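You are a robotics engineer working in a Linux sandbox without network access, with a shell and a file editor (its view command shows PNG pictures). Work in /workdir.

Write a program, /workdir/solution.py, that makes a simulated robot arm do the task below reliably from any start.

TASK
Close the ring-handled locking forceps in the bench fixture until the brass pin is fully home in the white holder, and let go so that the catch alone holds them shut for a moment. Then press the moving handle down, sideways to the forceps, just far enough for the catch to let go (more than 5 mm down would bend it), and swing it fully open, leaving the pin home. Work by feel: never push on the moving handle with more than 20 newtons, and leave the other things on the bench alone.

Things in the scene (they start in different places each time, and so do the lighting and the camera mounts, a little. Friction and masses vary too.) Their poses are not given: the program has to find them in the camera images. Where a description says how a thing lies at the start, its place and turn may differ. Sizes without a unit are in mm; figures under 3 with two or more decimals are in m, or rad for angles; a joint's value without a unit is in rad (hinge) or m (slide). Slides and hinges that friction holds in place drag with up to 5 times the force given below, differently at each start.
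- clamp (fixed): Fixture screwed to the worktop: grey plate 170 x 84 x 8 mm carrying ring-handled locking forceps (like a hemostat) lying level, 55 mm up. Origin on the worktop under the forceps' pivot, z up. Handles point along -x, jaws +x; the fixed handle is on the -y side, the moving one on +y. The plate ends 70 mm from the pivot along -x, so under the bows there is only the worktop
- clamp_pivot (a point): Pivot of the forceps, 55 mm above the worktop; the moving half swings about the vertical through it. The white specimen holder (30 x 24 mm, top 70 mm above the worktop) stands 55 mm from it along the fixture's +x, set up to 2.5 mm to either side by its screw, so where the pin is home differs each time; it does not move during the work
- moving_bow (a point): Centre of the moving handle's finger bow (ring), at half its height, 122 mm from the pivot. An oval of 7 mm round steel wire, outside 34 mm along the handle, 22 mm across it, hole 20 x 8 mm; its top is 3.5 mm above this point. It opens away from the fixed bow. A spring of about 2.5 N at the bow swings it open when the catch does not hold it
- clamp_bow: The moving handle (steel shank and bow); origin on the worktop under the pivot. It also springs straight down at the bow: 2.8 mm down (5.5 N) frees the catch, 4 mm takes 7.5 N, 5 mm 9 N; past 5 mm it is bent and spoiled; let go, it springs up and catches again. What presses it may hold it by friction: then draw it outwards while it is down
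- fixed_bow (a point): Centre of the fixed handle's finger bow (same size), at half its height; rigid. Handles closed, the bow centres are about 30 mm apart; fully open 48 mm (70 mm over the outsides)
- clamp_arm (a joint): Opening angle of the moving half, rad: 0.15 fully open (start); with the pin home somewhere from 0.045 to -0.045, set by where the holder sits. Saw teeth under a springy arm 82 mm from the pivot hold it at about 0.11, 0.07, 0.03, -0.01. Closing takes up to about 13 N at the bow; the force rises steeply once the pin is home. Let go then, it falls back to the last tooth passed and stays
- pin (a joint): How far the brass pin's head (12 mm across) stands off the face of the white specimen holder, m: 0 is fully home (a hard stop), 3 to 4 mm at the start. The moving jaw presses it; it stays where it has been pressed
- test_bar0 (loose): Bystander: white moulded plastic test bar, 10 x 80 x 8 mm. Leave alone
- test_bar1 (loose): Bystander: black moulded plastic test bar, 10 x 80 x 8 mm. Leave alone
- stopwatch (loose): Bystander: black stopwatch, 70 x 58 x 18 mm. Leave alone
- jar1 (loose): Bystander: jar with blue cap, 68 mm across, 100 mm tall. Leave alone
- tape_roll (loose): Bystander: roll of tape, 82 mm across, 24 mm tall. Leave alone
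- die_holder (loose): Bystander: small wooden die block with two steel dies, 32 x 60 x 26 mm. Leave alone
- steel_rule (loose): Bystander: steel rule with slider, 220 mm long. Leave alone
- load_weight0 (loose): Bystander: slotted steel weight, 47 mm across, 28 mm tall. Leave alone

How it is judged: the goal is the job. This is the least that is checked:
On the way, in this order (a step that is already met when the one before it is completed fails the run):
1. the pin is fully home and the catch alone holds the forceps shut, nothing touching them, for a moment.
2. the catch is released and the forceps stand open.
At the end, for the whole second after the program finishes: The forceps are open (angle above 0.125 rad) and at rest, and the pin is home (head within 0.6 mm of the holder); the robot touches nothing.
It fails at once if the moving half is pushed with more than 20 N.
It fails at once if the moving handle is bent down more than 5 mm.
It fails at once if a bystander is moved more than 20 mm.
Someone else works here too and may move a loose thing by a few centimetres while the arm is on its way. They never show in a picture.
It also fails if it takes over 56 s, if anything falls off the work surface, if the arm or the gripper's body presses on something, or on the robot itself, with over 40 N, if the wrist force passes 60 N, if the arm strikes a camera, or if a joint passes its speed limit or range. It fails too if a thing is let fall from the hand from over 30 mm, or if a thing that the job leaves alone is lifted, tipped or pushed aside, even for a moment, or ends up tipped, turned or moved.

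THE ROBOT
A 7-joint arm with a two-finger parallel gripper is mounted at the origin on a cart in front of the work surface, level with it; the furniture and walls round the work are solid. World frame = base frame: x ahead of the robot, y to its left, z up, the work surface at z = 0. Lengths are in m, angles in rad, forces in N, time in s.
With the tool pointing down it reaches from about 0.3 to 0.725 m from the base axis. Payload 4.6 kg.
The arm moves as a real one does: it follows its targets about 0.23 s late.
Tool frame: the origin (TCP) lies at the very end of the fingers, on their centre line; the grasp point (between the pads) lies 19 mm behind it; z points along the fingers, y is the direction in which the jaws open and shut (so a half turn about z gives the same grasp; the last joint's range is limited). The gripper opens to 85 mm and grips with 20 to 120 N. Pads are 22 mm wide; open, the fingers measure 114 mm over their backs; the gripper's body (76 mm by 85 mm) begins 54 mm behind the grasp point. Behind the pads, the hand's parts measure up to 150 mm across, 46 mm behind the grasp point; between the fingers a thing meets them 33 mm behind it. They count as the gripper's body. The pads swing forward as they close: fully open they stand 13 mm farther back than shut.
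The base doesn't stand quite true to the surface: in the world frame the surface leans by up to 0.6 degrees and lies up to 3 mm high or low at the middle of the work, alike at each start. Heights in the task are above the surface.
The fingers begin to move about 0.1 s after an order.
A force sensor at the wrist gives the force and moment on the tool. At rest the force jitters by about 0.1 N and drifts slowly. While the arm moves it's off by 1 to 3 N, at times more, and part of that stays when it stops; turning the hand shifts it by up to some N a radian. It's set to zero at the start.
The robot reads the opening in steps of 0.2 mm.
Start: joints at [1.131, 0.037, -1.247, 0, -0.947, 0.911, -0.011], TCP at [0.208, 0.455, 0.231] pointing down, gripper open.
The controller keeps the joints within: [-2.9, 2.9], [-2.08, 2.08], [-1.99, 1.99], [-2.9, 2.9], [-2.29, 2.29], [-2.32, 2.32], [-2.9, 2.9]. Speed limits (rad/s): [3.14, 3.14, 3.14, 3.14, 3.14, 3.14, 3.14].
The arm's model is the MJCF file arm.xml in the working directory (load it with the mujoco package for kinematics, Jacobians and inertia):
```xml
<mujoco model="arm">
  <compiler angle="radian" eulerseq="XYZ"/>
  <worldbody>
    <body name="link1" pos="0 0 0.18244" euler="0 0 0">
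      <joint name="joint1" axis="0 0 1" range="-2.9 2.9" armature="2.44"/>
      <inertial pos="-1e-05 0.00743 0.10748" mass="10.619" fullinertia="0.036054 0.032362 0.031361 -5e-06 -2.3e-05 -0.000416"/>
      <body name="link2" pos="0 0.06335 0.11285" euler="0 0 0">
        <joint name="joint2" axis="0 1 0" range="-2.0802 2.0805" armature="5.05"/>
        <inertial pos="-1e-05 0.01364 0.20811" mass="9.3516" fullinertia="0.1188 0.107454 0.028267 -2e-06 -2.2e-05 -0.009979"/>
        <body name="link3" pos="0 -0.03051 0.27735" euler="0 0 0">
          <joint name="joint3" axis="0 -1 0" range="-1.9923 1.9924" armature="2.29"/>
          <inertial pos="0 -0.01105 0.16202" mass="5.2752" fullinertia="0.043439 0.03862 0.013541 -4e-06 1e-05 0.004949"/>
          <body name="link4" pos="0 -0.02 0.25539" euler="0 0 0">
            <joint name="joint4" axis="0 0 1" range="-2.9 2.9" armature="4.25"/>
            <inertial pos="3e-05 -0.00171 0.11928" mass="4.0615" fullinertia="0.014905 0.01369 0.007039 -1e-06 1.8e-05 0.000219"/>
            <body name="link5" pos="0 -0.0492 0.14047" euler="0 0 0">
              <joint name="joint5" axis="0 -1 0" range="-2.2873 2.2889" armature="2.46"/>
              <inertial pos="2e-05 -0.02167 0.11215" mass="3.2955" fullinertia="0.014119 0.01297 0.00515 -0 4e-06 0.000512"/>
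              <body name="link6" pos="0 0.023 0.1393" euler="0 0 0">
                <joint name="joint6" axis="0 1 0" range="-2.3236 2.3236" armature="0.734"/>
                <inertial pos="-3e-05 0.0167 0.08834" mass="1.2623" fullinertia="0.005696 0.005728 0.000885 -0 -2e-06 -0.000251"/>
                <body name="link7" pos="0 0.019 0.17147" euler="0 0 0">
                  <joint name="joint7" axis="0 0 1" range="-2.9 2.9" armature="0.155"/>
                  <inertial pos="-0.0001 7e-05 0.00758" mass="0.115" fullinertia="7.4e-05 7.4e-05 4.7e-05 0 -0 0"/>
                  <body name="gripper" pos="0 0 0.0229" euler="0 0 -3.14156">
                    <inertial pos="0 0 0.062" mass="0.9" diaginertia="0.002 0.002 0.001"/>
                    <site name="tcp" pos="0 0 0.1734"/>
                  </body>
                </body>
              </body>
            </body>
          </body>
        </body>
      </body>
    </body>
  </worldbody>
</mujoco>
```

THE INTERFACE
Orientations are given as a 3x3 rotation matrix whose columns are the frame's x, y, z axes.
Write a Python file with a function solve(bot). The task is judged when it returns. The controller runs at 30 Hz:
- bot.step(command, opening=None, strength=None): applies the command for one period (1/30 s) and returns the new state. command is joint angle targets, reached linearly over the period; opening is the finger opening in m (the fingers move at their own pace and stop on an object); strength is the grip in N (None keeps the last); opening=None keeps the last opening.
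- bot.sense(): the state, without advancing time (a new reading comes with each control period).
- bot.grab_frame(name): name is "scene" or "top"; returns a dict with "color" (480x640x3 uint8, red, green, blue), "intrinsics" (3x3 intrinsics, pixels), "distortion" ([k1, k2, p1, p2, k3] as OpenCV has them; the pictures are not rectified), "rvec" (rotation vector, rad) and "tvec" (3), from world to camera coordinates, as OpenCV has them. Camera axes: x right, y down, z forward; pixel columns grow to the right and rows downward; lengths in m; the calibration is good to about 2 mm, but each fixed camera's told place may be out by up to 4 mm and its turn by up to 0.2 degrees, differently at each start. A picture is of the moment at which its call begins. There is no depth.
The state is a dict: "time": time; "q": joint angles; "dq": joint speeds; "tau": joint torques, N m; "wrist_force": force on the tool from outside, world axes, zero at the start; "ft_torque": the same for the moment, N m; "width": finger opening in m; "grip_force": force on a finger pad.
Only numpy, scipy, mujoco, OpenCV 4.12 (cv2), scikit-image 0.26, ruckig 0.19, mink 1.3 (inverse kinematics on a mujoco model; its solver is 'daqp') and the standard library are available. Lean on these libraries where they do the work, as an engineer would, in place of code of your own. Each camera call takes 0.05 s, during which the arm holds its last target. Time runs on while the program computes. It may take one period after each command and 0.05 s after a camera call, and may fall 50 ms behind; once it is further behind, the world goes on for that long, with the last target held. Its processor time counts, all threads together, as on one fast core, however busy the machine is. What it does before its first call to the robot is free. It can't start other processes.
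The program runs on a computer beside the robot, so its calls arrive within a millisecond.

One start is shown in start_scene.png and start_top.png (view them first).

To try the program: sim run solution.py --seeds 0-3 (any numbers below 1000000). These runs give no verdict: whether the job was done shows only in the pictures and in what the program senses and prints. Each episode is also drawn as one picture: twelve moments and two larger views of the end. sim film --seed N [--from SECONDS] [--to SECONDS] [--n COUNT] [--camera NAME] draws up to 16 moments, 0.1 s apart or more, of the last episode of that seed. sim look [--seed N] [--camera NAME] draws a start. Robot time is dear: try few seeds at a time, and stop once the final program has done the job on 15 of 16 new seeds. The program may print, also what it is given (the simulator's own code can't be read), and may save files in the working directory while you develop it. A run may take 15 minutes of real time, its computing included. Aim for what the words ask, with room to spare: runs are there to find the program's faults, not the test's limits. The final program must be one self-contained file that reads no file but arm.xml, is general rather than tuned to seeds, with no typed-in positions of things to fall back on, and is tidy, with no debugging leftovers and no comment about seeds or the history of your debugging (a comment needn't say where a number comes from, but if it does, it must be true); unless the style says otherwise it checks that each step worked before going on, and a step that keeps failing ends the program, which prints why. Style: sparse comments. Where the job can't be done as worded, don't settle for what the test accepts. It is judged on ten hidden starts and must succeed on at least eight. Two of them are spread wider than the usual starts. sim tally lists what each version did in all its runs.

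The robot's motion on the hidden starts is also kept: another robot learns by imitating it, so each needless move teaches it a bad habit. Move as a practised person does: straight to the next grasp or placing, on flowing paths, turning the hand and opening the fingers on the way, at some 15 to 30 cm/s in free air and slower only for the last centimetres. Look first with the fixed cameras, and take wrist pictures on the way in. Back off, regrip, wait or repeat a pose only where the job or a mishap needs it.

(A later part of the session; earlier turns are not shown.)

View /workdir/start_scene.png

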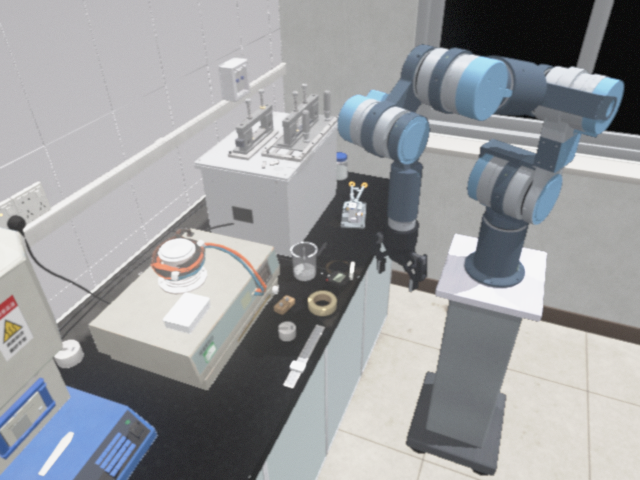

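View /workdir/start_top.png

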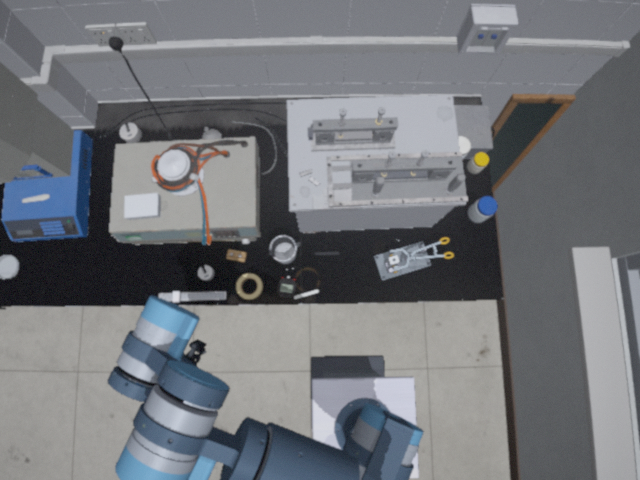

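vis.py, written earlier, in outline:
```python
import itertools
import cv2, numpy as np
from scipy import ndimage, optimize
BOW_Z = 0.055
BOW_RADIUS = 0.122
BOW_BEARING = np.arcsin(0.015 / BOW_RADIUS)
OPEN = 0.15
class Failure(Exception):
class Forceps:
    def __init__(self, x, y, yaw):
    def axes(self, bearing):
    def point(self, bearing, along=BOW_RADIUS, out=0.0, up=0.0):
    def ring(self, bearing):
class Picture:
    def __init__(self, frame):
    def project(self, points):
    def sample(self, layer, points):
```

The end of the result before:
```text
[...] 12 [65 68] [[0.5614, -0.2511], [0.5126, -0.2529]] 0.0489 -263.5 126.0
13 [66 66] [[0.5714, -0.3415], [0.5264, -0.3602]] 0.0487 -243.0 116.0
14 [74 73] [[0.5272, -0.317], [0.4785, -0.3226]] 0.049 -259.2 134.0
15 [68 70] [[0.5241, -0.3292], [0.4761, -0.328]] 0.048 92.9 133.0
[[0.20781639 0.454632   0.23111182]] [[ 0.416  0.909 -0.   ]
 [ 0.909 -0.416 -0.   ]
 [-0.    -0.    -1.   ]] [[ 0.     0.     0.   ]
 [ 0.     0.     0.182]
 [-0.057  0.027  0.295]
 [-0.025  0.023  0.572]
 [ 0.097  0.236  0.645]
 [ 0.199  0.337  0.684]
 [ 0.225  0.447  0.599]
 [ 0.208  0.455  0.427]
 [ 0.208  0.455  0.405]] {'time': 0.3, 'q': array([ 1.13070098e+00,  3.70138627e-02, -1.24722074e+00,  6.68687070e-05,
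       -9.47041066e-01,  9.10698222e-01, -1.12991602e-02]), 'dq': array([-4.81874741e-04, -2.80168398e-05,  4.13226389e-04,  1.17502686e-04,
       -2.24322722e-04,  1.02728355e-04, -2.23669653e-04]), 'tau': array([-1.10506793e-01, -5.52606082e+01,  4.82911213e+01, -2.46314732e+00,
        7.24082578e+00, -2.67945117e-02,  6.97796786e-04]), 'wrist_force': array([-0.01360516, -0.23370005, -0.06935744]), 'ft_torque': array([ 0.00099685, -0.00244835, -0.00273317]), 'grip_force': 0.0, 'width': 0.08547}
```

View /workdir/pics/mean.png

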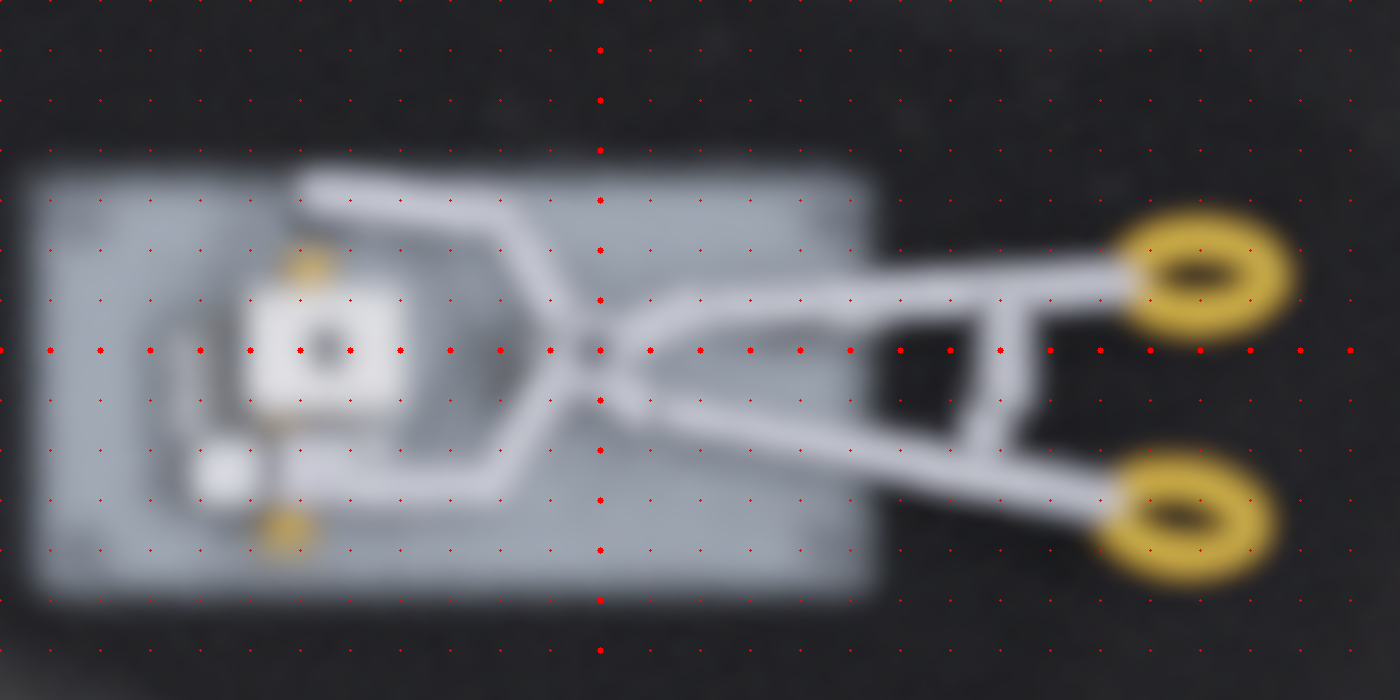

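```bash
cd /workdir; cat > arm_part.py <<'E'
import mink, mujoco
DT = 1 / 30
UP = np.array([0.0, 0.0, 1.0])

def find_forceps(picture):
    mask = (picture.gold > 50).astype(np.uint8)
    _, _, stats, centres = cv2.connectedComponentsWithStats(mask)
    bows = picture.on_plane(centres[(stats[:, 4] > 20) & (stats[:, 4] < 140)], BOW_Z)
    best, best_score = None, 0
    for fixed, moving in itertools.permutations(bows, 2):
        gap = moving - fixed
        if abs(np.linalg.norm(gap) - 0.048) > 0.006: continue
        f = Forceps(0, 0, np.arctan2(-gap[0], gap[1]) + OPEN / 2)
        f.pivot += fixed - f.point(-BOW_BEARING, BOW_RADIUS+0.0013)
        score = picture.sample(picture.bright, f.point(0, np.linspace(-.08, .04, 20))).mean()
        if score > best_score: best, best_score = f, score
    return best

class Arm:
    def __init__(self, bot):
        self.bot = bot
        self.model = mujoco.MjModel.from_xml_path("arm.xml")
        self.measured = mink.Configuration(self.model)
        self.planned = mink.Configuration(self.model)
        self.task = mink.FrameTask("tcp", "site", 1.0, 0.3)
        self.state = bot.sense()
        self.planned.update(self.state["q"])
        pose = self.planned.get_transform_frame_to_world("tcp", "site")
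        self.target = pose.translation()
        x = pose.rotation().as_matrix()[:, 0]
        self.yaw = np.arctan2(x[1], x[0])
        self.log=[]; self.ph=0

    def step(self, target=None, yaw=None, **hand):
        if target is not None: self.target = np.array(target)
        if yaw is not None: self.yaw = yaw
        self.task.set_target(mink.SE3.from_rotation_and_translation(mink.SO3.from_rpy_radians(np.pi, 0, self.yaw), self.target))
        for _ in range(3):
            self.planned.integrate_inplace(mink.solve_ik(self.planned, [self.task], DT, "daqp", damping=1e-5), DT)
        self.state = s = self.bot.step(self.planned.q, **hand)
        self.measured.update(s["q"])
        self.tcp = self.measured.get_transform_frame_to_world("tcp", "site").translation()
        self.force=s["wrist_force"]
        self.log.append(np.r_[s["time"],self.ph,self.target,self.tcp,s["wrist_force"],s["ft_torque"],s["width"],s["grip_force"],s["q"],s["dq"],s["tau"]])

    def glide(self, points, speed, yaw=None, **hand):
        from scipy.interpolate import BPoly
        path = BPoly(np.array([self.target, *points])[:, None], [0, 1])(np.linspace(0, 1, 200))
        arc = np.r_[0, np.cumsum(np.linalg.norm(np.diff(path, axis=0), axis=1))]
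        n=int(max(1.5*arc[-1]/speed,.5)/DT); y0=self.yaw; yaw=y0 if yaw is None else yaw
        for u in np.arange(1,n+1)/n:
            s=u*u*(3-2*u)
            self.step([np.interp(s*arc[-1],arc,c) for c in path.T],y0+(yaw-y0)*s,**hand)
    def hold(self,t):
        F=[]
        for _ in range(round(t/DT)): self.step(); F.append(self.force)
        return np.mean(F[-5:],0)
E
cat > probe_main.py <<'E'
import pickle
def solve(bot):
    fr=bot.grab_frame("top")
    f=find_forceps(Picture(fr)); a=Arm(bot)
    pics=[]
    def snap(): pics.append([bot.grab_frame(c) for c in ("top","scene")])
    try:
        A=f.axes(0.12); out=A[1]
        yaw=np.arctan2(out[1],out[0]); yaw=a.yaw+(yaw-a.yaw+np.pi/2)%np.pi-np.pi/2
        B=f.point(BOW_BEARING+OPEN)
        g=B+out*0.034-UP*0.012
        mid=a.target*.6+g*.4; mid[:2]*=max(1,.42/np.linalg.norm(mid[:2])); mid[2]=a.target[2]
        a.glide([mid,g+UP*.17,g],0.3,yaw,opening=0,strength=100)
        a.ph=1; z=a.hold(1.0); a.ph=2
        d=f.axes(BOW_BEARING+0.07)[1]
        for i in range(600):
            F=(a.force-z)@d
            if F>15 or (g-a.target)@d>0.046: break
            a.step(a.target-d*DT*(0.006 if F<5 else 0.002))
        a.ph=3; a.hold(1.0); a.ph=4; p=a.tcp.copy()
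        for i in range(60): a.step(a.target+d*DT*0.005)
        a.ph=5; a.hold(1.0); snap(); a.ph=6
        c=p-d*0.0185+UP*0.024
        a.glide([a.target+UP*0.035,c+UP*.01,c],0.08)
        a.ph=7; z=a.hold(0.8); a.ph=8
        for i in range(400):
            F=(a.force-z)[2]
            if F>6.3: break
            a.step(a.target-UP*DT*(0.004 if F<1 else 0.0015))
        a.ph=9; a.hold(1.0); a.ph=10
        for i in range(90): a.step(a.target+d*DT*0.008)
        a.ph=11; a.hold(.5); a.ph=12
        a.glide([a.target+UP*0.06],0.06); a.hold(.5); snap()
    finally:
        tag="%.0f_%.0f"%tuple(abs(f.pivot[:2])*1e3)
        pickle.dump((np.array(a.log),f.pivot,f.yaw,pics),open(f"data/log_{tag}.pkl","wb")); print(tag)
E
cat vis.py arm_part.py probe_main.py > probe.py; sim run probe.py --seeds 0-1
cat > plot.py <<'E'
import sys,pickle,numpy as np,cv2
from vis import *
try:
    import matplotlib; print("mpl ok")
except Exception as e: print(e)
E
python3 plot.py
```

```text
seed 0: ran (34.25 s)
  peaks (forces smoothed over 0.04 s; joint_speed as a share of its limit): {'wrist_N': 16.9, 'joint_speed': 0.24}
  printed:
    537_146
seed 1: ran (34.72 s)
  peaks (forces smoothed over 0.04 s; joint_speed as a share of its limit): {'wrist_N': 17.85, 'joint_speed': 0.24}
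  printed:
    496_85
seed 0 drawn, picture: /workdir/pics/film_18_0.png
seed 1 drawn, picture: /workdir/pics/film_18_1.png
2 run
No module named 'matplotlib'
```

```bash
cd /workdir; cat > plot.py <<'E'
import sys,pickle,numpy as np,cv2
from vis import *
def panel(x,ys,title,w=1500,h=300,marks=()):
    im=np.full((h,w,3),255,np.uint8); ys=np.atleast_2d(ys)
    lo,hi=ys.min(),ys.max()+1e-9; X=lambda v:(40+(v-x.min())/np.ptp(x)*(w-50)); Y=lambda v:h-20-(v-lo)/(hi-lo)*(h-35)
    def ticks(a,b,n):
        s=min(k for k in [.01,.02,.05,.1,.2,.5,1,2,5,10,20,50,100,200] if (b-a)/k<n); return np.arange(np.ceil(a/s)*s,b,s)
    for v in ticks(lo,hi,14): cv2.line(im,(40,int(Y(v))),(w,int(Y(v))),(225,)*3); cv2.putText(im,"%g"%round(v,3),(0,int(Y(v))),0,.4,(0,0,0))
    for v in ticks(x.min(),x.max(),w/35): cv2.line(im,(int(X(v)),0),(int(X(v)),h-20),(225,)*3); cv2.putText(im,"%g"%round(v,3),(int(X(v)),h-5),0,.4,(0,0,0))
    for v in marks: cv2.line(im,(int(X(v)),0),(int(X(v)),h-20),(120,)*3)
    for y,c in zip(ys,[(0,0,255),(0,160,0),(255,0,0),(0,0,0),(200,0,200),(0,160,200)]*5): cv2.polylines(im,[np.c_[X(x),Y(y)].astype(np.int32)],False,c,1,cv2.LINE_AA)
    cv2.putText(im,title,(60,14),0,.5,(0,0,0)); return im
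if __name__=="__main__":
  for tag in sys.argv[1:]:
    L,piv,yaw,pics=pickle.load(open(f"data/log_{tag}.pkl","rb"))
    f=Forceps(*piv[:2],yaw); A=f.axes(BOW_BEARING+.07)
    t=L[:,0];ph=L[:,1];T=(L[:,2:5]-piv)@A.T*1e3;P=(L[:,5:8]-piv)@A.T*1e3;F=L[:,8:11]@A.T
    mk=t[1:][np.diff(ph)!=0]
    a=(ph>=2)&(ph<=5); b=(ph>=8)&(ph<=11)
    cv2.imwrite(f"pics/p_{tag}.png",np.vstack([panel(t,F.T,"F along(r) out(g) up(b)",marks=mk),panel(t,np.clip([P[:,0]-122,P[:,1],P[:,2],T[:,1],T[:,2]],-15,50),"pos",marks=mk),panel(t,np.clip((P-T).T,-2.5,2.5),"tcp-target",marks=mk,h=200),
     np.hstack([panel(P[a,1],F[a].T,"F vs out",900,400),panel(P[b,2],F[b].T,"F vs z",600,400) if b.any() else np.zeros((400,600,3),np.uint8)])]))
E
python3 plot.py 537_146 496_85
```

View /workdir/pics/p_537_146.png

View /workdir/pics/p_496_85.png

View /workdir/pics/film_18_0.png

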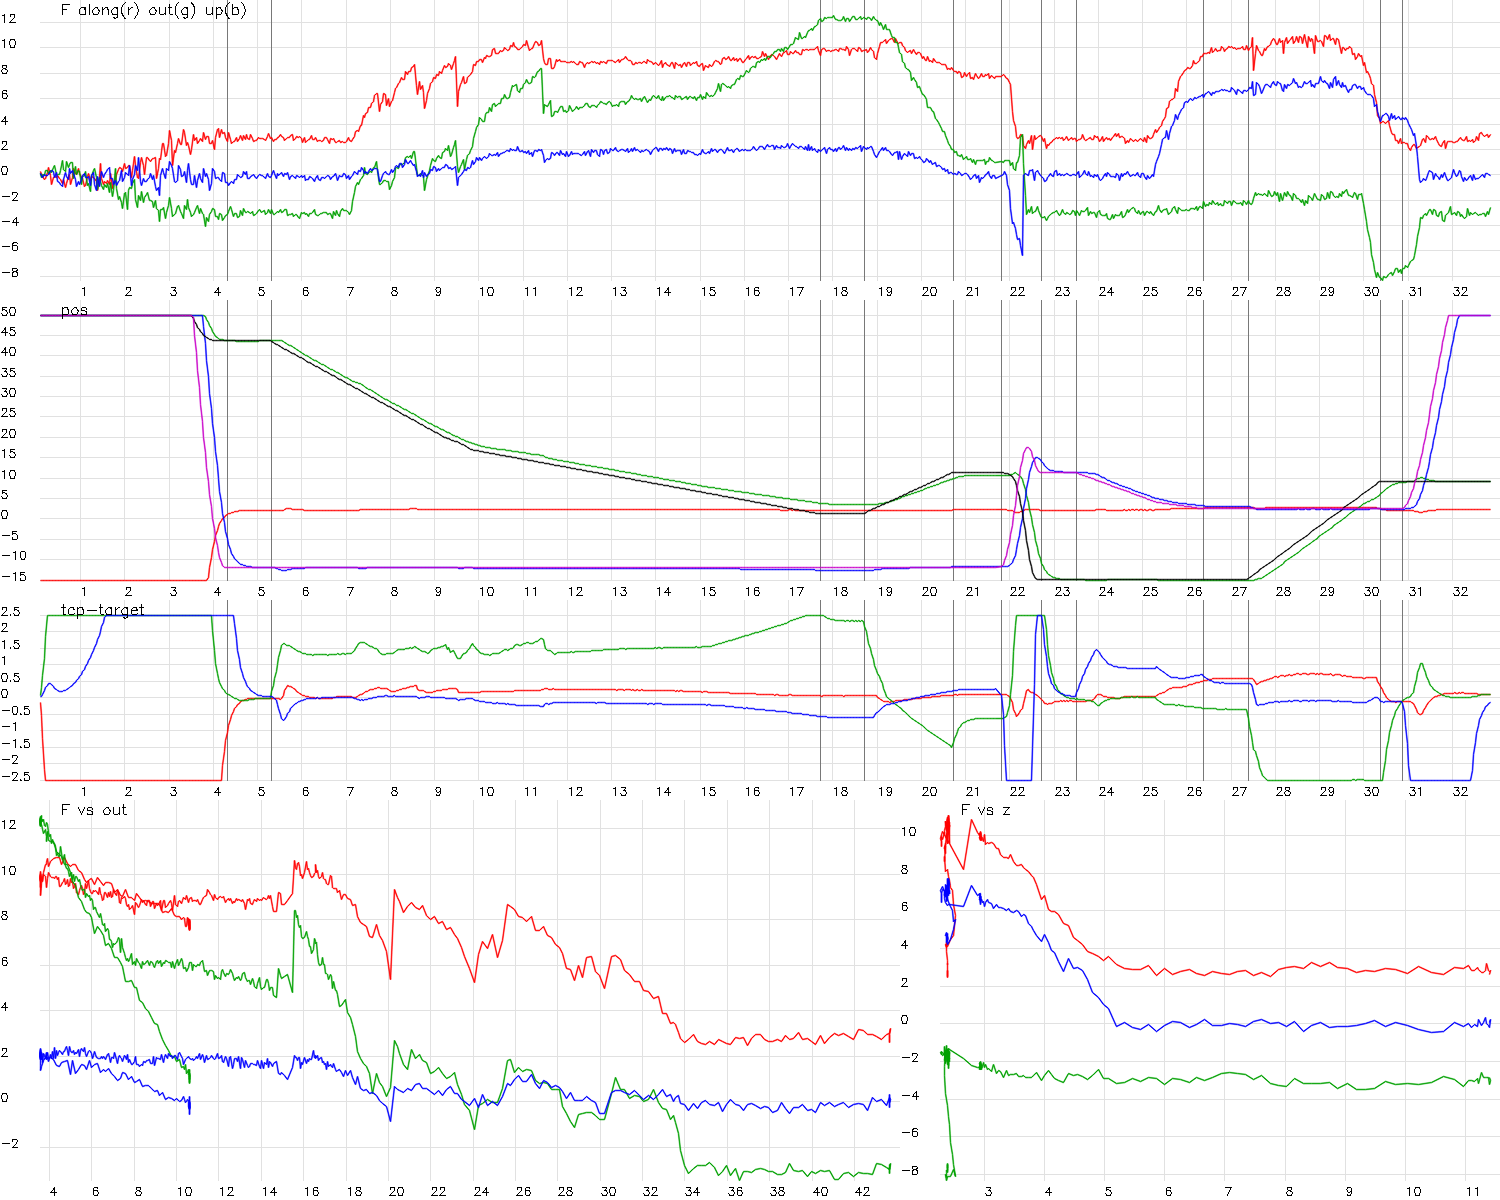

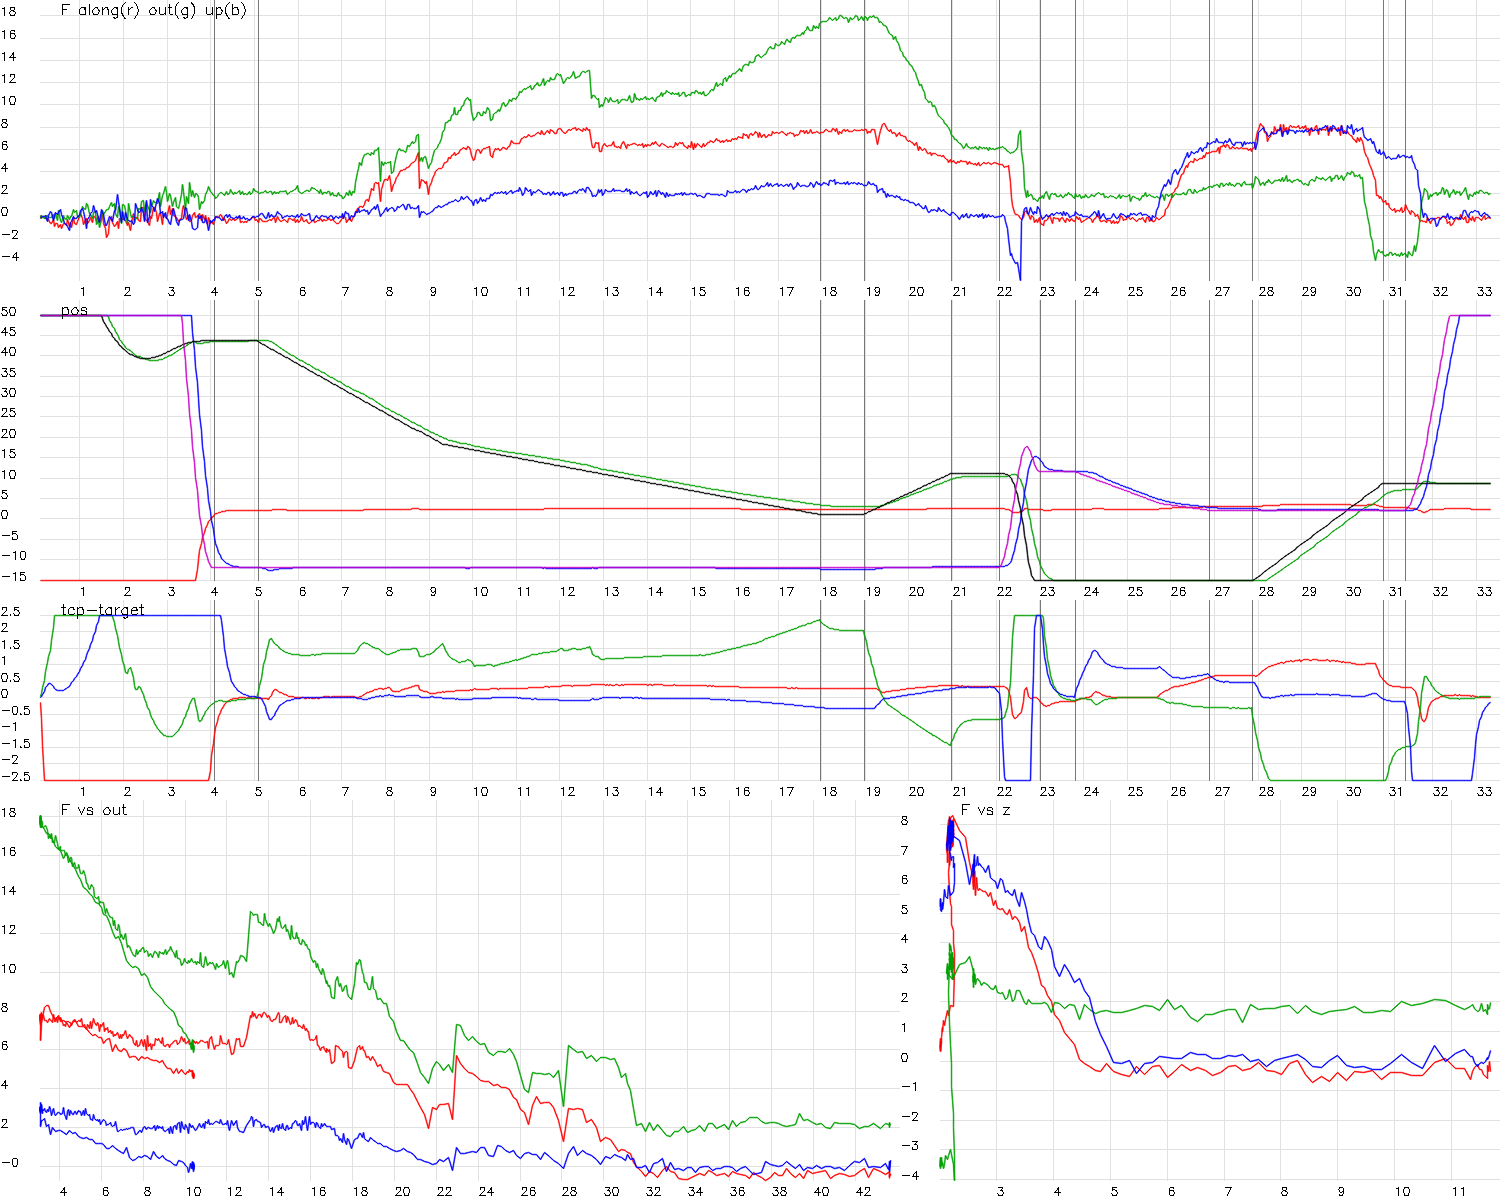

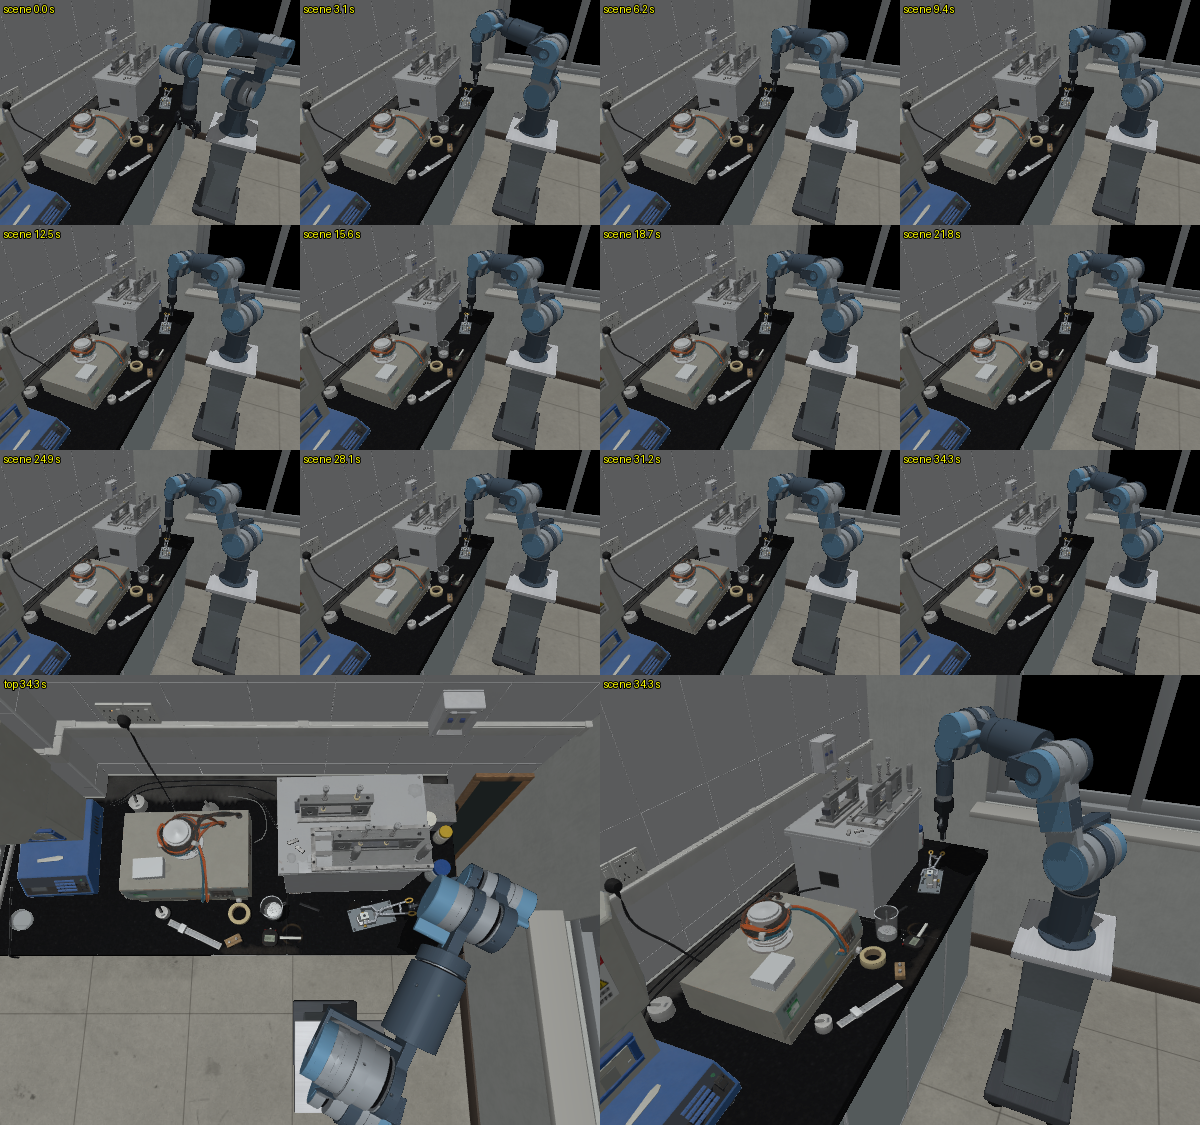

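```bash
cd /workdir; cat > solution.py <<'E'
"""Lock the forceps on the pin, let go, then free the catch and open them.

The shut fingers serve as one finger: their edge closes the moving bow, their tip presses it down.
"""
import itertools

import cv2
import mink
import mujoco
import numpy as np
from scipy import interpolate, ndimage, optimize
from skimage.feature import peak_local_max

DT = 1 / 30
UP = np.array([0.0, 0.0, 1.0])
TRIES = 2
TRAVEL_SPEED = 0.30
HOP_SPEED = 0.12
BASE_BERTH = 0.42
PAD_HALF_WIDTH = 0.011

BOW_HEIGHT = 0.055
BOW_RADIUS = 0.122
BOW_ALONG, BOW_OUT = 0.121, 0.015
BOW_HALF_WIDTH = 0.011
BOW_TOP = 0.0035
OPEN = 0.15
TEETH = (0.11, 0.07, 0.03, -0.01)
TOUCH_OUT = BOW_OUT + BOW_HALF_WIDTH + PAD_HALF_WIDTH

HOME_FORCE = 15.5
FORCE_LIMIT = 18.0
DIP_PRELOAD, DIP_STIFFNESS = 1.0, 1600.0
DIP_SLANT = 0.45  # the bow moves this far away from the pivot per unit of dip
RELEASE_DIP, DEEPEST_DIP = 0.0034, 0.0040
YIELD = 0.0006  # m/s per N, along the handle


class Failure(Exception):
    pass


class Forceps:
    def __init__(self, x, y, yaw):
        self.pivot = np.array([x, y, BOW_HEIGHT])
        self.yaw = yaw

    def axes(self, angle):
        """Rows: along the moving handle towards its bow, outwards, up."""
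        c, s = np.cos(self.yaw - angle), np.sin(self.yaw - angle)
        return np.array([[-c, -s, 0], [-s, c, 0], UP])

    def point(self, angle, along=BOW_ALONG, out=BOW_OUT, up=0.0):
        """Points of the moving half; the fixed half is its mirror image at angle 0."""
        return self.pivot + np.stack(np.broadcast_arrays(along, out, up), -1) @ self.axes(angle)

    def bearing(self, point):
        along, out, _ = self.axes(0) @ (point - self.pivot)
        return np.arctan2(out, along)

    def ring(self, angle, side, grow=0.0):
        t = np.linspace(-2.4, 2.4, 16)
        return self.point(angle, BOW_ALONG + (0.0135 + grow) * np.cos(t),
                          side * BOW_OUT + (0.0075 + grow) * np.sin(t))

    def shank(self, angle, side, shift=0.0):
        return self.point(angle, np.linspace(0.03, 0.1, 16),
                          side * np.linspace(0.0095, 0.014, 16) + shift)


class Picture:
    def __init__(self, frame):
        self.K, self.distortion, self.rvec, self.tvec = (
            np.asarray(frame[key], float) for key in ("intrinsics", "distortion", "rvec", "tvec"))
        red, green, blue = cv2.split(np.asarray(frame["color"], np.float32))
        self.gold = np.maximum(np.minimum(red, 1.3 * green - 0.3 * blue) - blue, 0)
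        self.white = np.minimum(red, blue)

    def project(self, points):
        return cv2.projectPoints(points, self.rvec, self.tvec, self.K, self.distortion)[0][:, 0]

    def mean(self, layer, points, shifts=(0, 0)):
        pixels = self.project(points) + np.asarray(shifts)[..., None, :]
        return ndimage.map_coordinates(layer, [pixels[..., 1], pixels[..., 0]], order=1).mean(-1)

    def on_plane(self, pixels, z):
        rotation = cv2.Rodrigues(self.rvec)[0]
        eye = -rotation.T @ self.tvec
        xy = cv2.undistortPoints(np.array(pixels, float)[:, None], self.K, self.distortion)[:, 0]
        rays = np.c_[xy, np.ones(len(xy))] @ rotation
        return eye + rays * (z - eye[2]) / rays[:, 2:]


def find_forceps(picture):
    """Fit two gold bows on two bright shanks to the picture."""
    def contrasts(pose):
        f, found = Forceps(*pose), []
        for half in ((0, -1), (OPEN, 1)):
            flanks = np.vstack([f.shank(*half, shift) for shift in (-0.008, 0.008)])
            found += [picture.mean(picture.gold, f.ring(*half))
                      - picture.mean(picture.gold, f.ring(*half, 0.008)),
                      picture.mean(picture.white, f.shank(*half)) - picture.mean(picture.white, flanks)]
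        return np.array(found)

    blobs = cv2.GaussianBlur(picture.gold, (0, 0), 3) - cv2.GaussianBlur(picture.gold, (0, 0), 6)
    peaks = peak_local_max(blobs, min_distance=4, threshold_abs=6, num_peaks=40)
    bows = picture.on_plane(peaks[:, ::-1], BOW_HEIGHT) if len(peaks) else []
    guesses = []
    for fixed, moving in itertools.permutations(bows, 2):
        gap = moving - fixed
        if abs(np.linalg.norm(gap) - 0.048) < 0.008:
            for turn in (-0.1, -0.05, 0, 0.05, 0.1):
                f = Forceps(0, 0, np.arctan2(-gap[0], gap[1]) + OPEN / 2 + turn)
                offset = (fixed + moving - f.point(0, out=-BOW_OUT) - f.point(OPEN)) / 2
                guesses.append(np.r_[offset[:2], f.yaw])
    if not guesses:
        return None
    guess = max(guesses, key=lambda pose: contrasts(pose).min())
    simplex = guess + np.vstack([np.zeros(3), np.diag([0.002, 0.002, 0.02])])
    pose = optimize.minimize(lambda p: -contrasts(p).sum(), guess, method="Nelder-Mead",
                             options=dict(initial_simplex=simplex, maxfev=80)).x
    return Forceps(*pose) if contrasts(pose).min() > 20 else None


def seen_angle(picture, forceps):
    """Opening angle from the spacing of the bows, whatever the camera's own offset."""
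    shifts = np.mgrid[-5:5.1:0.5, -5:5.1:0.5].reshape(2, -1).T
    angles = np.arange(-0.04, 0.185, 0.01)
    fixed = picture.mean(picture.gold, forceps.ring(0, -1), shifts)
    match = [np.sqrt(fixed * picture.mean(picture.gold, forceps.ring(angle, 1), shifts)).max()
             for angle in angles]
    return angles[np.argmax(match)] if max(match) > 20 else None


class Arm:
    """Moves the TCP with the tool pointing down and the fingers shut."""

    def __init__(self, bot):
        model = mujoco.MjModel.from_xml_path("arm.xml")
        self.bot = bot
        self.measured, self.planned = mink.Configuration(model), mink.Configuration(model)
        self.task = mink.FrameTask("tcp", "site", position_cost=1.0, orientation_cost=0.3)
        self.planned.update(bot.sense()["q"])
        pose = self.planned.get_transform_frame_to_world("tcp", "site")
        self.target = self.tcp = pose.translation()
        self.yaw = pose.rotation().compute_yaw_radians()
        self.velocity = self.force = self.bias = np.zeros(3)

    def step(self, target):
        self.velocity, self.target = (target - self.target) / DT, target
        rotation = mink.SO3.from_rpy_radians(np.pi, 0, self.yaw)
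        self.task.set_target(mink.SE3.from_rotation_and_translation(rotation, target))
        for _ in range(3):
            rates = mink.solve_ik(self.planned, [self.task], DT, "daqp", damping=1e-5)
            self.planned.integrate_inplace(rates, DT)
        state = self.bot.step(self.planned.q, opening=0.0, strength=100)
        self.measured.update(state["q"])
        self.tcp = self.measured.get_transform_frame_to_world("tcp", "site").translation()
        self.force = (self.force + state["wrist_force"] - self.bias) / 2

    def creep(self, velocity):
        self.step(self.target + DT * (self.velocity + velocity) / 2)

    def glide(self, controls, speed, turn=0.0):
        """Follow a Bezier curve from the present speed to rest."""
        curve = interpolate.BPoly(np.array([self.target, *controls])[:, None], [0, 1])
        grid = np.linspace(0, 1, 200)
        arc = np.r_[0, np.cumsum(np.linalg.norm(np.diff(curve(grid), axis=0), axis=1))]
        ramp = 0.2 + 1.5 * speed
        duration = max(arc[-1] / speed, ramp) + ramp
        t = np.arange(DT / 2, duration, DT)
        rise, fall = np.sin(np.pi / 2 * np.minimum([t / ramp, (duration - t) / ramp], 1)) ** 2
        progress = np.cumsum((rise * speed + (1 - rise) * np.linalg.norm(self.velocity)) * fall)
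        yaw = self.yaw
        for share in progress / progress[-1]:
            self.yaw = yaw + turn * share
            self.step(curve(np.interp(share * arc[-1], arc, grid)))

    def tare(self):
        """Let the arm catch up with its target, and zero the force there."""
        readings = []
        for _ in range(13):
            self.step(self.target)
            readings.append(self.force)
        self.bias, self.force = self.bias + np.mean(readings[-5:], axis=0), np.zeros(3)


def periods(seconds):
    return range(round(seconds / DT))


def reach_beside_bow(arm, forceps):
    goal = forceps.point(OPEN, out=TOUCH_OUT + 0.012, up=-0.011)
    via = 0.6 * arm.target + 0.4 * goal
    via[:2] *= max(1, BASE_BERTH / np.linalg.norm(via[:2]))
    via[2] = arm.target[2]
    above = np.r_[goal[:2], via[2]]
    push = forceps.axes(forceps.bearing(forceps.point(0)))[1]
    turn = (np.arctan2(push[1], push[0]) - arm.yaw + np.pi / 2) % np.pi - np.pi / 2
    arm.glide([via, above, (above + goal) / 2, goal], TRAVEL_SPEED, turn)
    arm.tare()


def close(arm, forceps):
    """Push the bow round its arc until the pin stops it; returns the angle reached."""
    pad_edge = -PAD_HALF_WIDTH * forceps.axes(OPEN)[1]
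    rim = forceps.bearing(forceps.point(0, out=BOW_OUT + BOW_HALF_WIDTH))
    touched, free_at = False, arm.tcp
    for _ in periods(12):
        bearing = forceps.bearing(arm.tcp + pad_edge)
        angle = bearing - rim
        along, out, _ = forceps.axes(bearing)
        push = arm.force @ out
        if push < 1.0:
            free_at = arm.tcp
        elif push > 2.0 and not touched:
            # The first touch places the forceps better than the camera does.
            touched, normal = True, forceps.axes(OPEN)[1]
            forceps.pivot += normal * ((free_at - forceps.point(OPEN, out=TOUCH_OUT)) @ normal)
        if push > HOME_FORCE and angle < 0.05:
            return angle
        if push > HOME_FORCE or np.linalg.norm(arm.force) > FORCE_LIMIT:
            raise Failure("the handle jammed before the pin was home")
        if angle < (-0.16 if touched else 0.03):
            raise Failure("the pin's stop was not felt" if touched else "the moving bow was not felt")
        speed = np.clip(0.0015 * (HOME_FORCE + 0.5 - push), 0.002, 0.016)
        arm.creep(-speed * out + YIELD * (arm.force @ along) * along)
    raise Failure("closing took too long")


def press_point(forceps, angle):
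    # Off centre: clear of the fixed bow, with the tip's near edge close to the bow's middle.
    return forceps.point(angle, BOW_ALONG + 0.003, BOW_OUT + 0.002, BOW_TOP + 0.010)


def let_go(arm, forceps, closed):
    """Ease the handle back onto its tooth, then loop up to above the bow; returns the tooth's angle."""
    tooth = min(t for t in TEETH if t > closed)
    surest_tooth = min(t for t in TEETH if t > closed + 0.03)
    clear = forceps.bearing(forceps.point(surest_tooth, out=TOUCH_OUT + 0.004))
    pad_edge = -PAD_HALF_WIDTH * forceps.axes(OPEN)[1]
    while forceps.bearing(arm.target) < clear:
        along, out, _ = forceps.axes(forceps.bearing(arm.tcp + pad_edge))
        arm.creep(0.02 * out + YIELD * (arm.force @ along) * along)
    aside = arm.target + 0.006 * forceps.axes(clear)[1]
    goal = press_point(forceps, tooth)
    arm.glide([aside, aside + 0.04 * UP, goal + 0.012 * UP, goal], HOP_SPEED)
    arm.tare()
    return tooth


def touch_top(arm):
    floor = arm.target[2] - 0.02
    while arm.force[2] < DIP_PRELOAD:
        if arm.target[2] < floor:
            raise Failure("the top of the moving bow was not felt")
        arm.creep(-0.006 * UP)
    return arm.tcp[2]


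def release(arm, forceps, held, wanted):
    """Dip the bow off the catch and draw it outwards; returns whether it came to the open stop."""
    top = touch_top(arm)
    start = forceps.bearing(arm.tcp)
    drawing = False
    for _ in periods(7):
        bearing = forceps.bearing(arm.tcp)
        along, out, _ = axes = forceps.axes(bearing)
        pull, swing, lift = axes @ arm.force
        to_go = BOW_RADIUS * (OPEN - held - bearing + start)
        by_travel = top - arm.tcp[2]
        by_force = (lift - DIP_SLANT * pull - DIP_PRELOAD) / DIP_STIFFNESS
        dip = max((by_travel + by_force) / 2, by_travel - 0.0004, by_force - 0.0004)
        drawing = drawing or dip > wanted - 0.0003
        stopped = drawing and swing < -2.0
        if stopped and to_go < 0.007:
            return True
        if to_go < -0.007 or np.linalg.norm(arm.force) > HOME_FORCE:
            return False
        if stopped:
            wanted = min(wanted + 0.001 * DT, DEEPEST_DIP)
        sink = np.clip(1.5 * (wanted - dip), -0.004, 0.004)
        draw = np.clip(2 * to_go, 0.005, 0.018) if drawing and not stopped else 0.0
        arm.creep(draw * out - sink * UP + (DIP_SLANT * sink + YIELD * pull) * along)
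    return False


def lift_off(arm, forceps):
    along = forceps.axes(forceps.bearing(arm.tcp))[0]
    unloaded = arm.target + 0.012 * (UP - DIP_SLANT * along)
    arm.glide([unloaded, unloaded + 0.03 * UP], HOP_SPEED)
    arm.tare()


def lock(bot, arm, forceps):
    for _ in range(TRIES):
        reach_beside_bow(arm, forceps)
        tooth = let_go(arm, forceps, close(arm, forceps))
        angle = seen_angle(Picture(bot.grab_frame("scene")), forceps)
        if angle is None:
            print("The bows are hidden: the catch could not be checked by eye.")
        if angle is None or angle < 0.09:
            return tooth
    raise Failure("the catch does not hold the forceps shut")


def unlock(bot, arm, forceps, tooth):
    for attempt, dip in enumerate((RELEASE_DIP, DEEPEST_DIP)):
        if attempt:
            goal = press_point(forceps, tooth)
            arm.glide([goal + 0.015 * UP, goal], HOP_SPEED)
            arm.tare()
        felt_open = release(arm, forceps, tooth, dip)
        lift_off(arm, forceps)
        angle = seen_angle(Picture(bot.grab_frame("scene")), forceps)
        if felt_open if angle is None else angle > 0.125:
            return
        if angle is not None:
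            tooth = min(TEETH, key=lambda t: abs(t - angle))
    raise Failure("the forceps did not come open")


def locate(bot):
    for _ in range(TRIES):
        forceps = find_forceps(Picture(bot.grab_frame("top")))
        if forceps:
            return forceps
    raise Failure("the forceps are not in the top camera's picture")


def solve(bot):
    arm, forceps = Arm(bot), None
    try:
        forceps = locate(bot)
        unlock(bot, arm, forceps, lock(bot, arm, forceps))
        print("Done: the pin is home and the forceps are open.")
    except Failure as why:
        print(f"Stopped: {why}.")
        if forceps and arm.target[2] < BOW_HEIGHT + 0.02:
            aside = arm.target + 0.02 * forceps.axes(OPEN)[1]
            arm.glide([aside, aside, aside + 0.06 * UP], HOP_SPEED / 2)
E
cat > hook.py <<'E'

import pickle, sys
_L=[];_P=[];_F=[]
_PH=dict(reach_beside_bow=0,close=2,let_go=4,touch_top=8,release=10,lift_off=12)
_step=Arm.step
def _s(self,t):
    _step(self,t); s=self.bot.sense(); fr=sys._getframe(1); ph=13; names=[]
    while fr: names.append(fr.f_code.co_name); fr=fr.f_back
    for n in names:
        if n in _PH: ph=_PH[n]; break
    if ph==4 and "creep" not in names: ph=6
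    if "tare" in names: ph+=1
    _L.append(np.r_[s["time"],ph,self.target,self.tcp,s["wrist_force"]-self.bias,s["ft_torque"],s["width"],s["grip_force"],s["q"]])
Arm.step=_s
def _wrap(n):
    g=globals()[n]
    def w(*a):
        r=g(*a)
        if n=="find_forceps": _F.append((r,r.pivot.copy()))
        else: print(n,np.round(r,3),end="; ")
        return r
    globals()[n]=w
for _n in ("find_forceps","close","let_go","seen_angle","release"): _wrap(_n)
_solve=solve
class _B:
    def __init__(s,b): s.b=b; s.step=b.step; s.sense=b.sense
    def grab_frame(s,n): f=s.b.grab_frame(n); _P.append(f); return f
def solve(bot):
    b=_B(bot); _solve(b); b.grab_frame("top")
    f,p0=_F[0]; tag="%.0f_%.0f"%tuple(abs(p0[:2])*1e3)
    pickle.dump((np.array(_L),f.pivot,f.yaw,_P),open(f"data/log_{tag}.pkl","wb"))
    print("TAG",tag,"yaw %.0f corr %.1f t0 %.2f"%(np.degrees(f.yaw),(f.pivot-p0)@f.axes(OPEN)[1]*1e3,_L[0][0]))
E
cat > t2.py <<'E'
from solution import *
import pickle,time
for i in range(16):
    fr,s=pickle.load(open(f"data/s{i}.pkl","rb")); o=[]
    for k in range(3):
        t=time.process_time(); f=find_forceps(Picture(fr["top"][k])); t1=time.process_time(); a=seen_angle(Picture(fr["scene"][k]),f); t2=time.process_time()
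        o.append("%s %.1f %s"%((f.point(OPEN)[:2]*1e3).round(1),np.degrees(f.yaw),a and round(a,2)))
    print(i,o,round(t1-t,3),round(t2-t1,3))
for tag in ("537_146","496_85"):
    L,piv,yaw,pics=pickle.load(open(f"data/log_{tag}.pkl","rb"))
    print([seen_angle(Picture(p[1]),Forceps(*piv[:2],yaw)) for p in pics])
E
python3 t2.py
```

```text
0 ['[ 533.5 -268.6] 103.5 0.15', '[ 533.6 -268.6] 103.5 0.15', '[ 533.5 -268.6] 103.5 0.15'] 0.075 0.009
1 ['[ 529.7 -203. ] 121.5 0.15', '[ 529.7 -203.1] 121.5 0.15', '[ 529.7 -203.1] 121.5 0.15'] 0.063 0.007
2 ['[ 446.3 -253.1] 94.3 0.15', '[ 446.1 -253. ] 94.2 0.15', '[ 446.1 -253. ] 94.1 0.15'] 0.075 0.009
3 ['[ 485.3 -275.2] 104.7 0.16', '[ 485.3 -275.4] 104.6 0.16', '[ 485.3 -275.4] 104.6 0.15'] 0.06 0.007
4 ['[ 435.3 -266.4] 93.5 0.16', '[ 435.3 -266.3] 93.5 0.16', '[ 435.3 -266.4] 93.5 0.16'] 0.078 0.009
5 ['[ 491.7 -356.4] 100.3 0.15', '[ 491.6 -356.5] 100.3 0.15', '[ 491.6 -356.5] 100.3 0.15'] 0.066 0.007
6 ['[ 529.  -459.8] 118.0 0.15', '[ 528.9 -459.6] 117.9 0.15', '[ 529.  -459.8] 117.9 0.15'] 0.07 0.01
7 ['[ 532.4 -382.9] 98.5 0.15', '[ 532.4 -382.8] 98.5 0.15', '[ 532.4 -382.9] 98.6 0.15'] 0.077 0.007
8 ['[ 503.6 -259.2] 116.3 0.16', '[ 503.5 -259.2] 116.2 0.16', '[ 503.5 -259.2] 116.2 0.16'] 0.071 0.009
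9 ['[ 542.7 -405.7] 116.0 0.14', '[ 542.7 -405.7] 116.0 0.14', '[ 542.7 -405.8] 116.0 0.14'] 0.069 0.007
10 ['[ 464.  -372.7] 96.4 0.05', '[ 464.  -372.6] 96.4 0.05', '[ 463.9 -372.9] 96.3 0.05'] 0.085 0.009
11 ['[ 464.2 -181.8] 105.3 0.14', '[ 464.2 -181.7] 105.4 0.14', '[ 464.2 -181.8] 105.3 0.14'] 0.071 0.007
12 ['[ 513. -253.] 97.2 0.16', '[ 512.9 -253. ] 97.1 0.16', '[ 513. -253.] 97.1 0.16'] 0.066 0.01
13 ['[ 526.6 -359.6] 117.5 0.14', '[ 526.6 -359.6] 117.4 0.16', '[ 526.6 -359.5] 117.5 0.16'] 0.071 0.008
14 ['[ 479.3 -322.5] 101.5 0.16', '[ 479.1 -322.4] 101.4 0.16', '[ 479.3 -322.4] 101.5 0.16'] 0.077 0.009
15 ['[ 476.3 -327.6] 92.8 0.16', '[ 476.3 -327.6] 92.8 0.16', '[ 476.4 -327.6] 92.8 0.16'] 0.068 0.007
[np.float64(-0.04), np.float64(0.15000000000000002)]
[np.float64(-0.03), np.float64(0.14000000000000004)]
```

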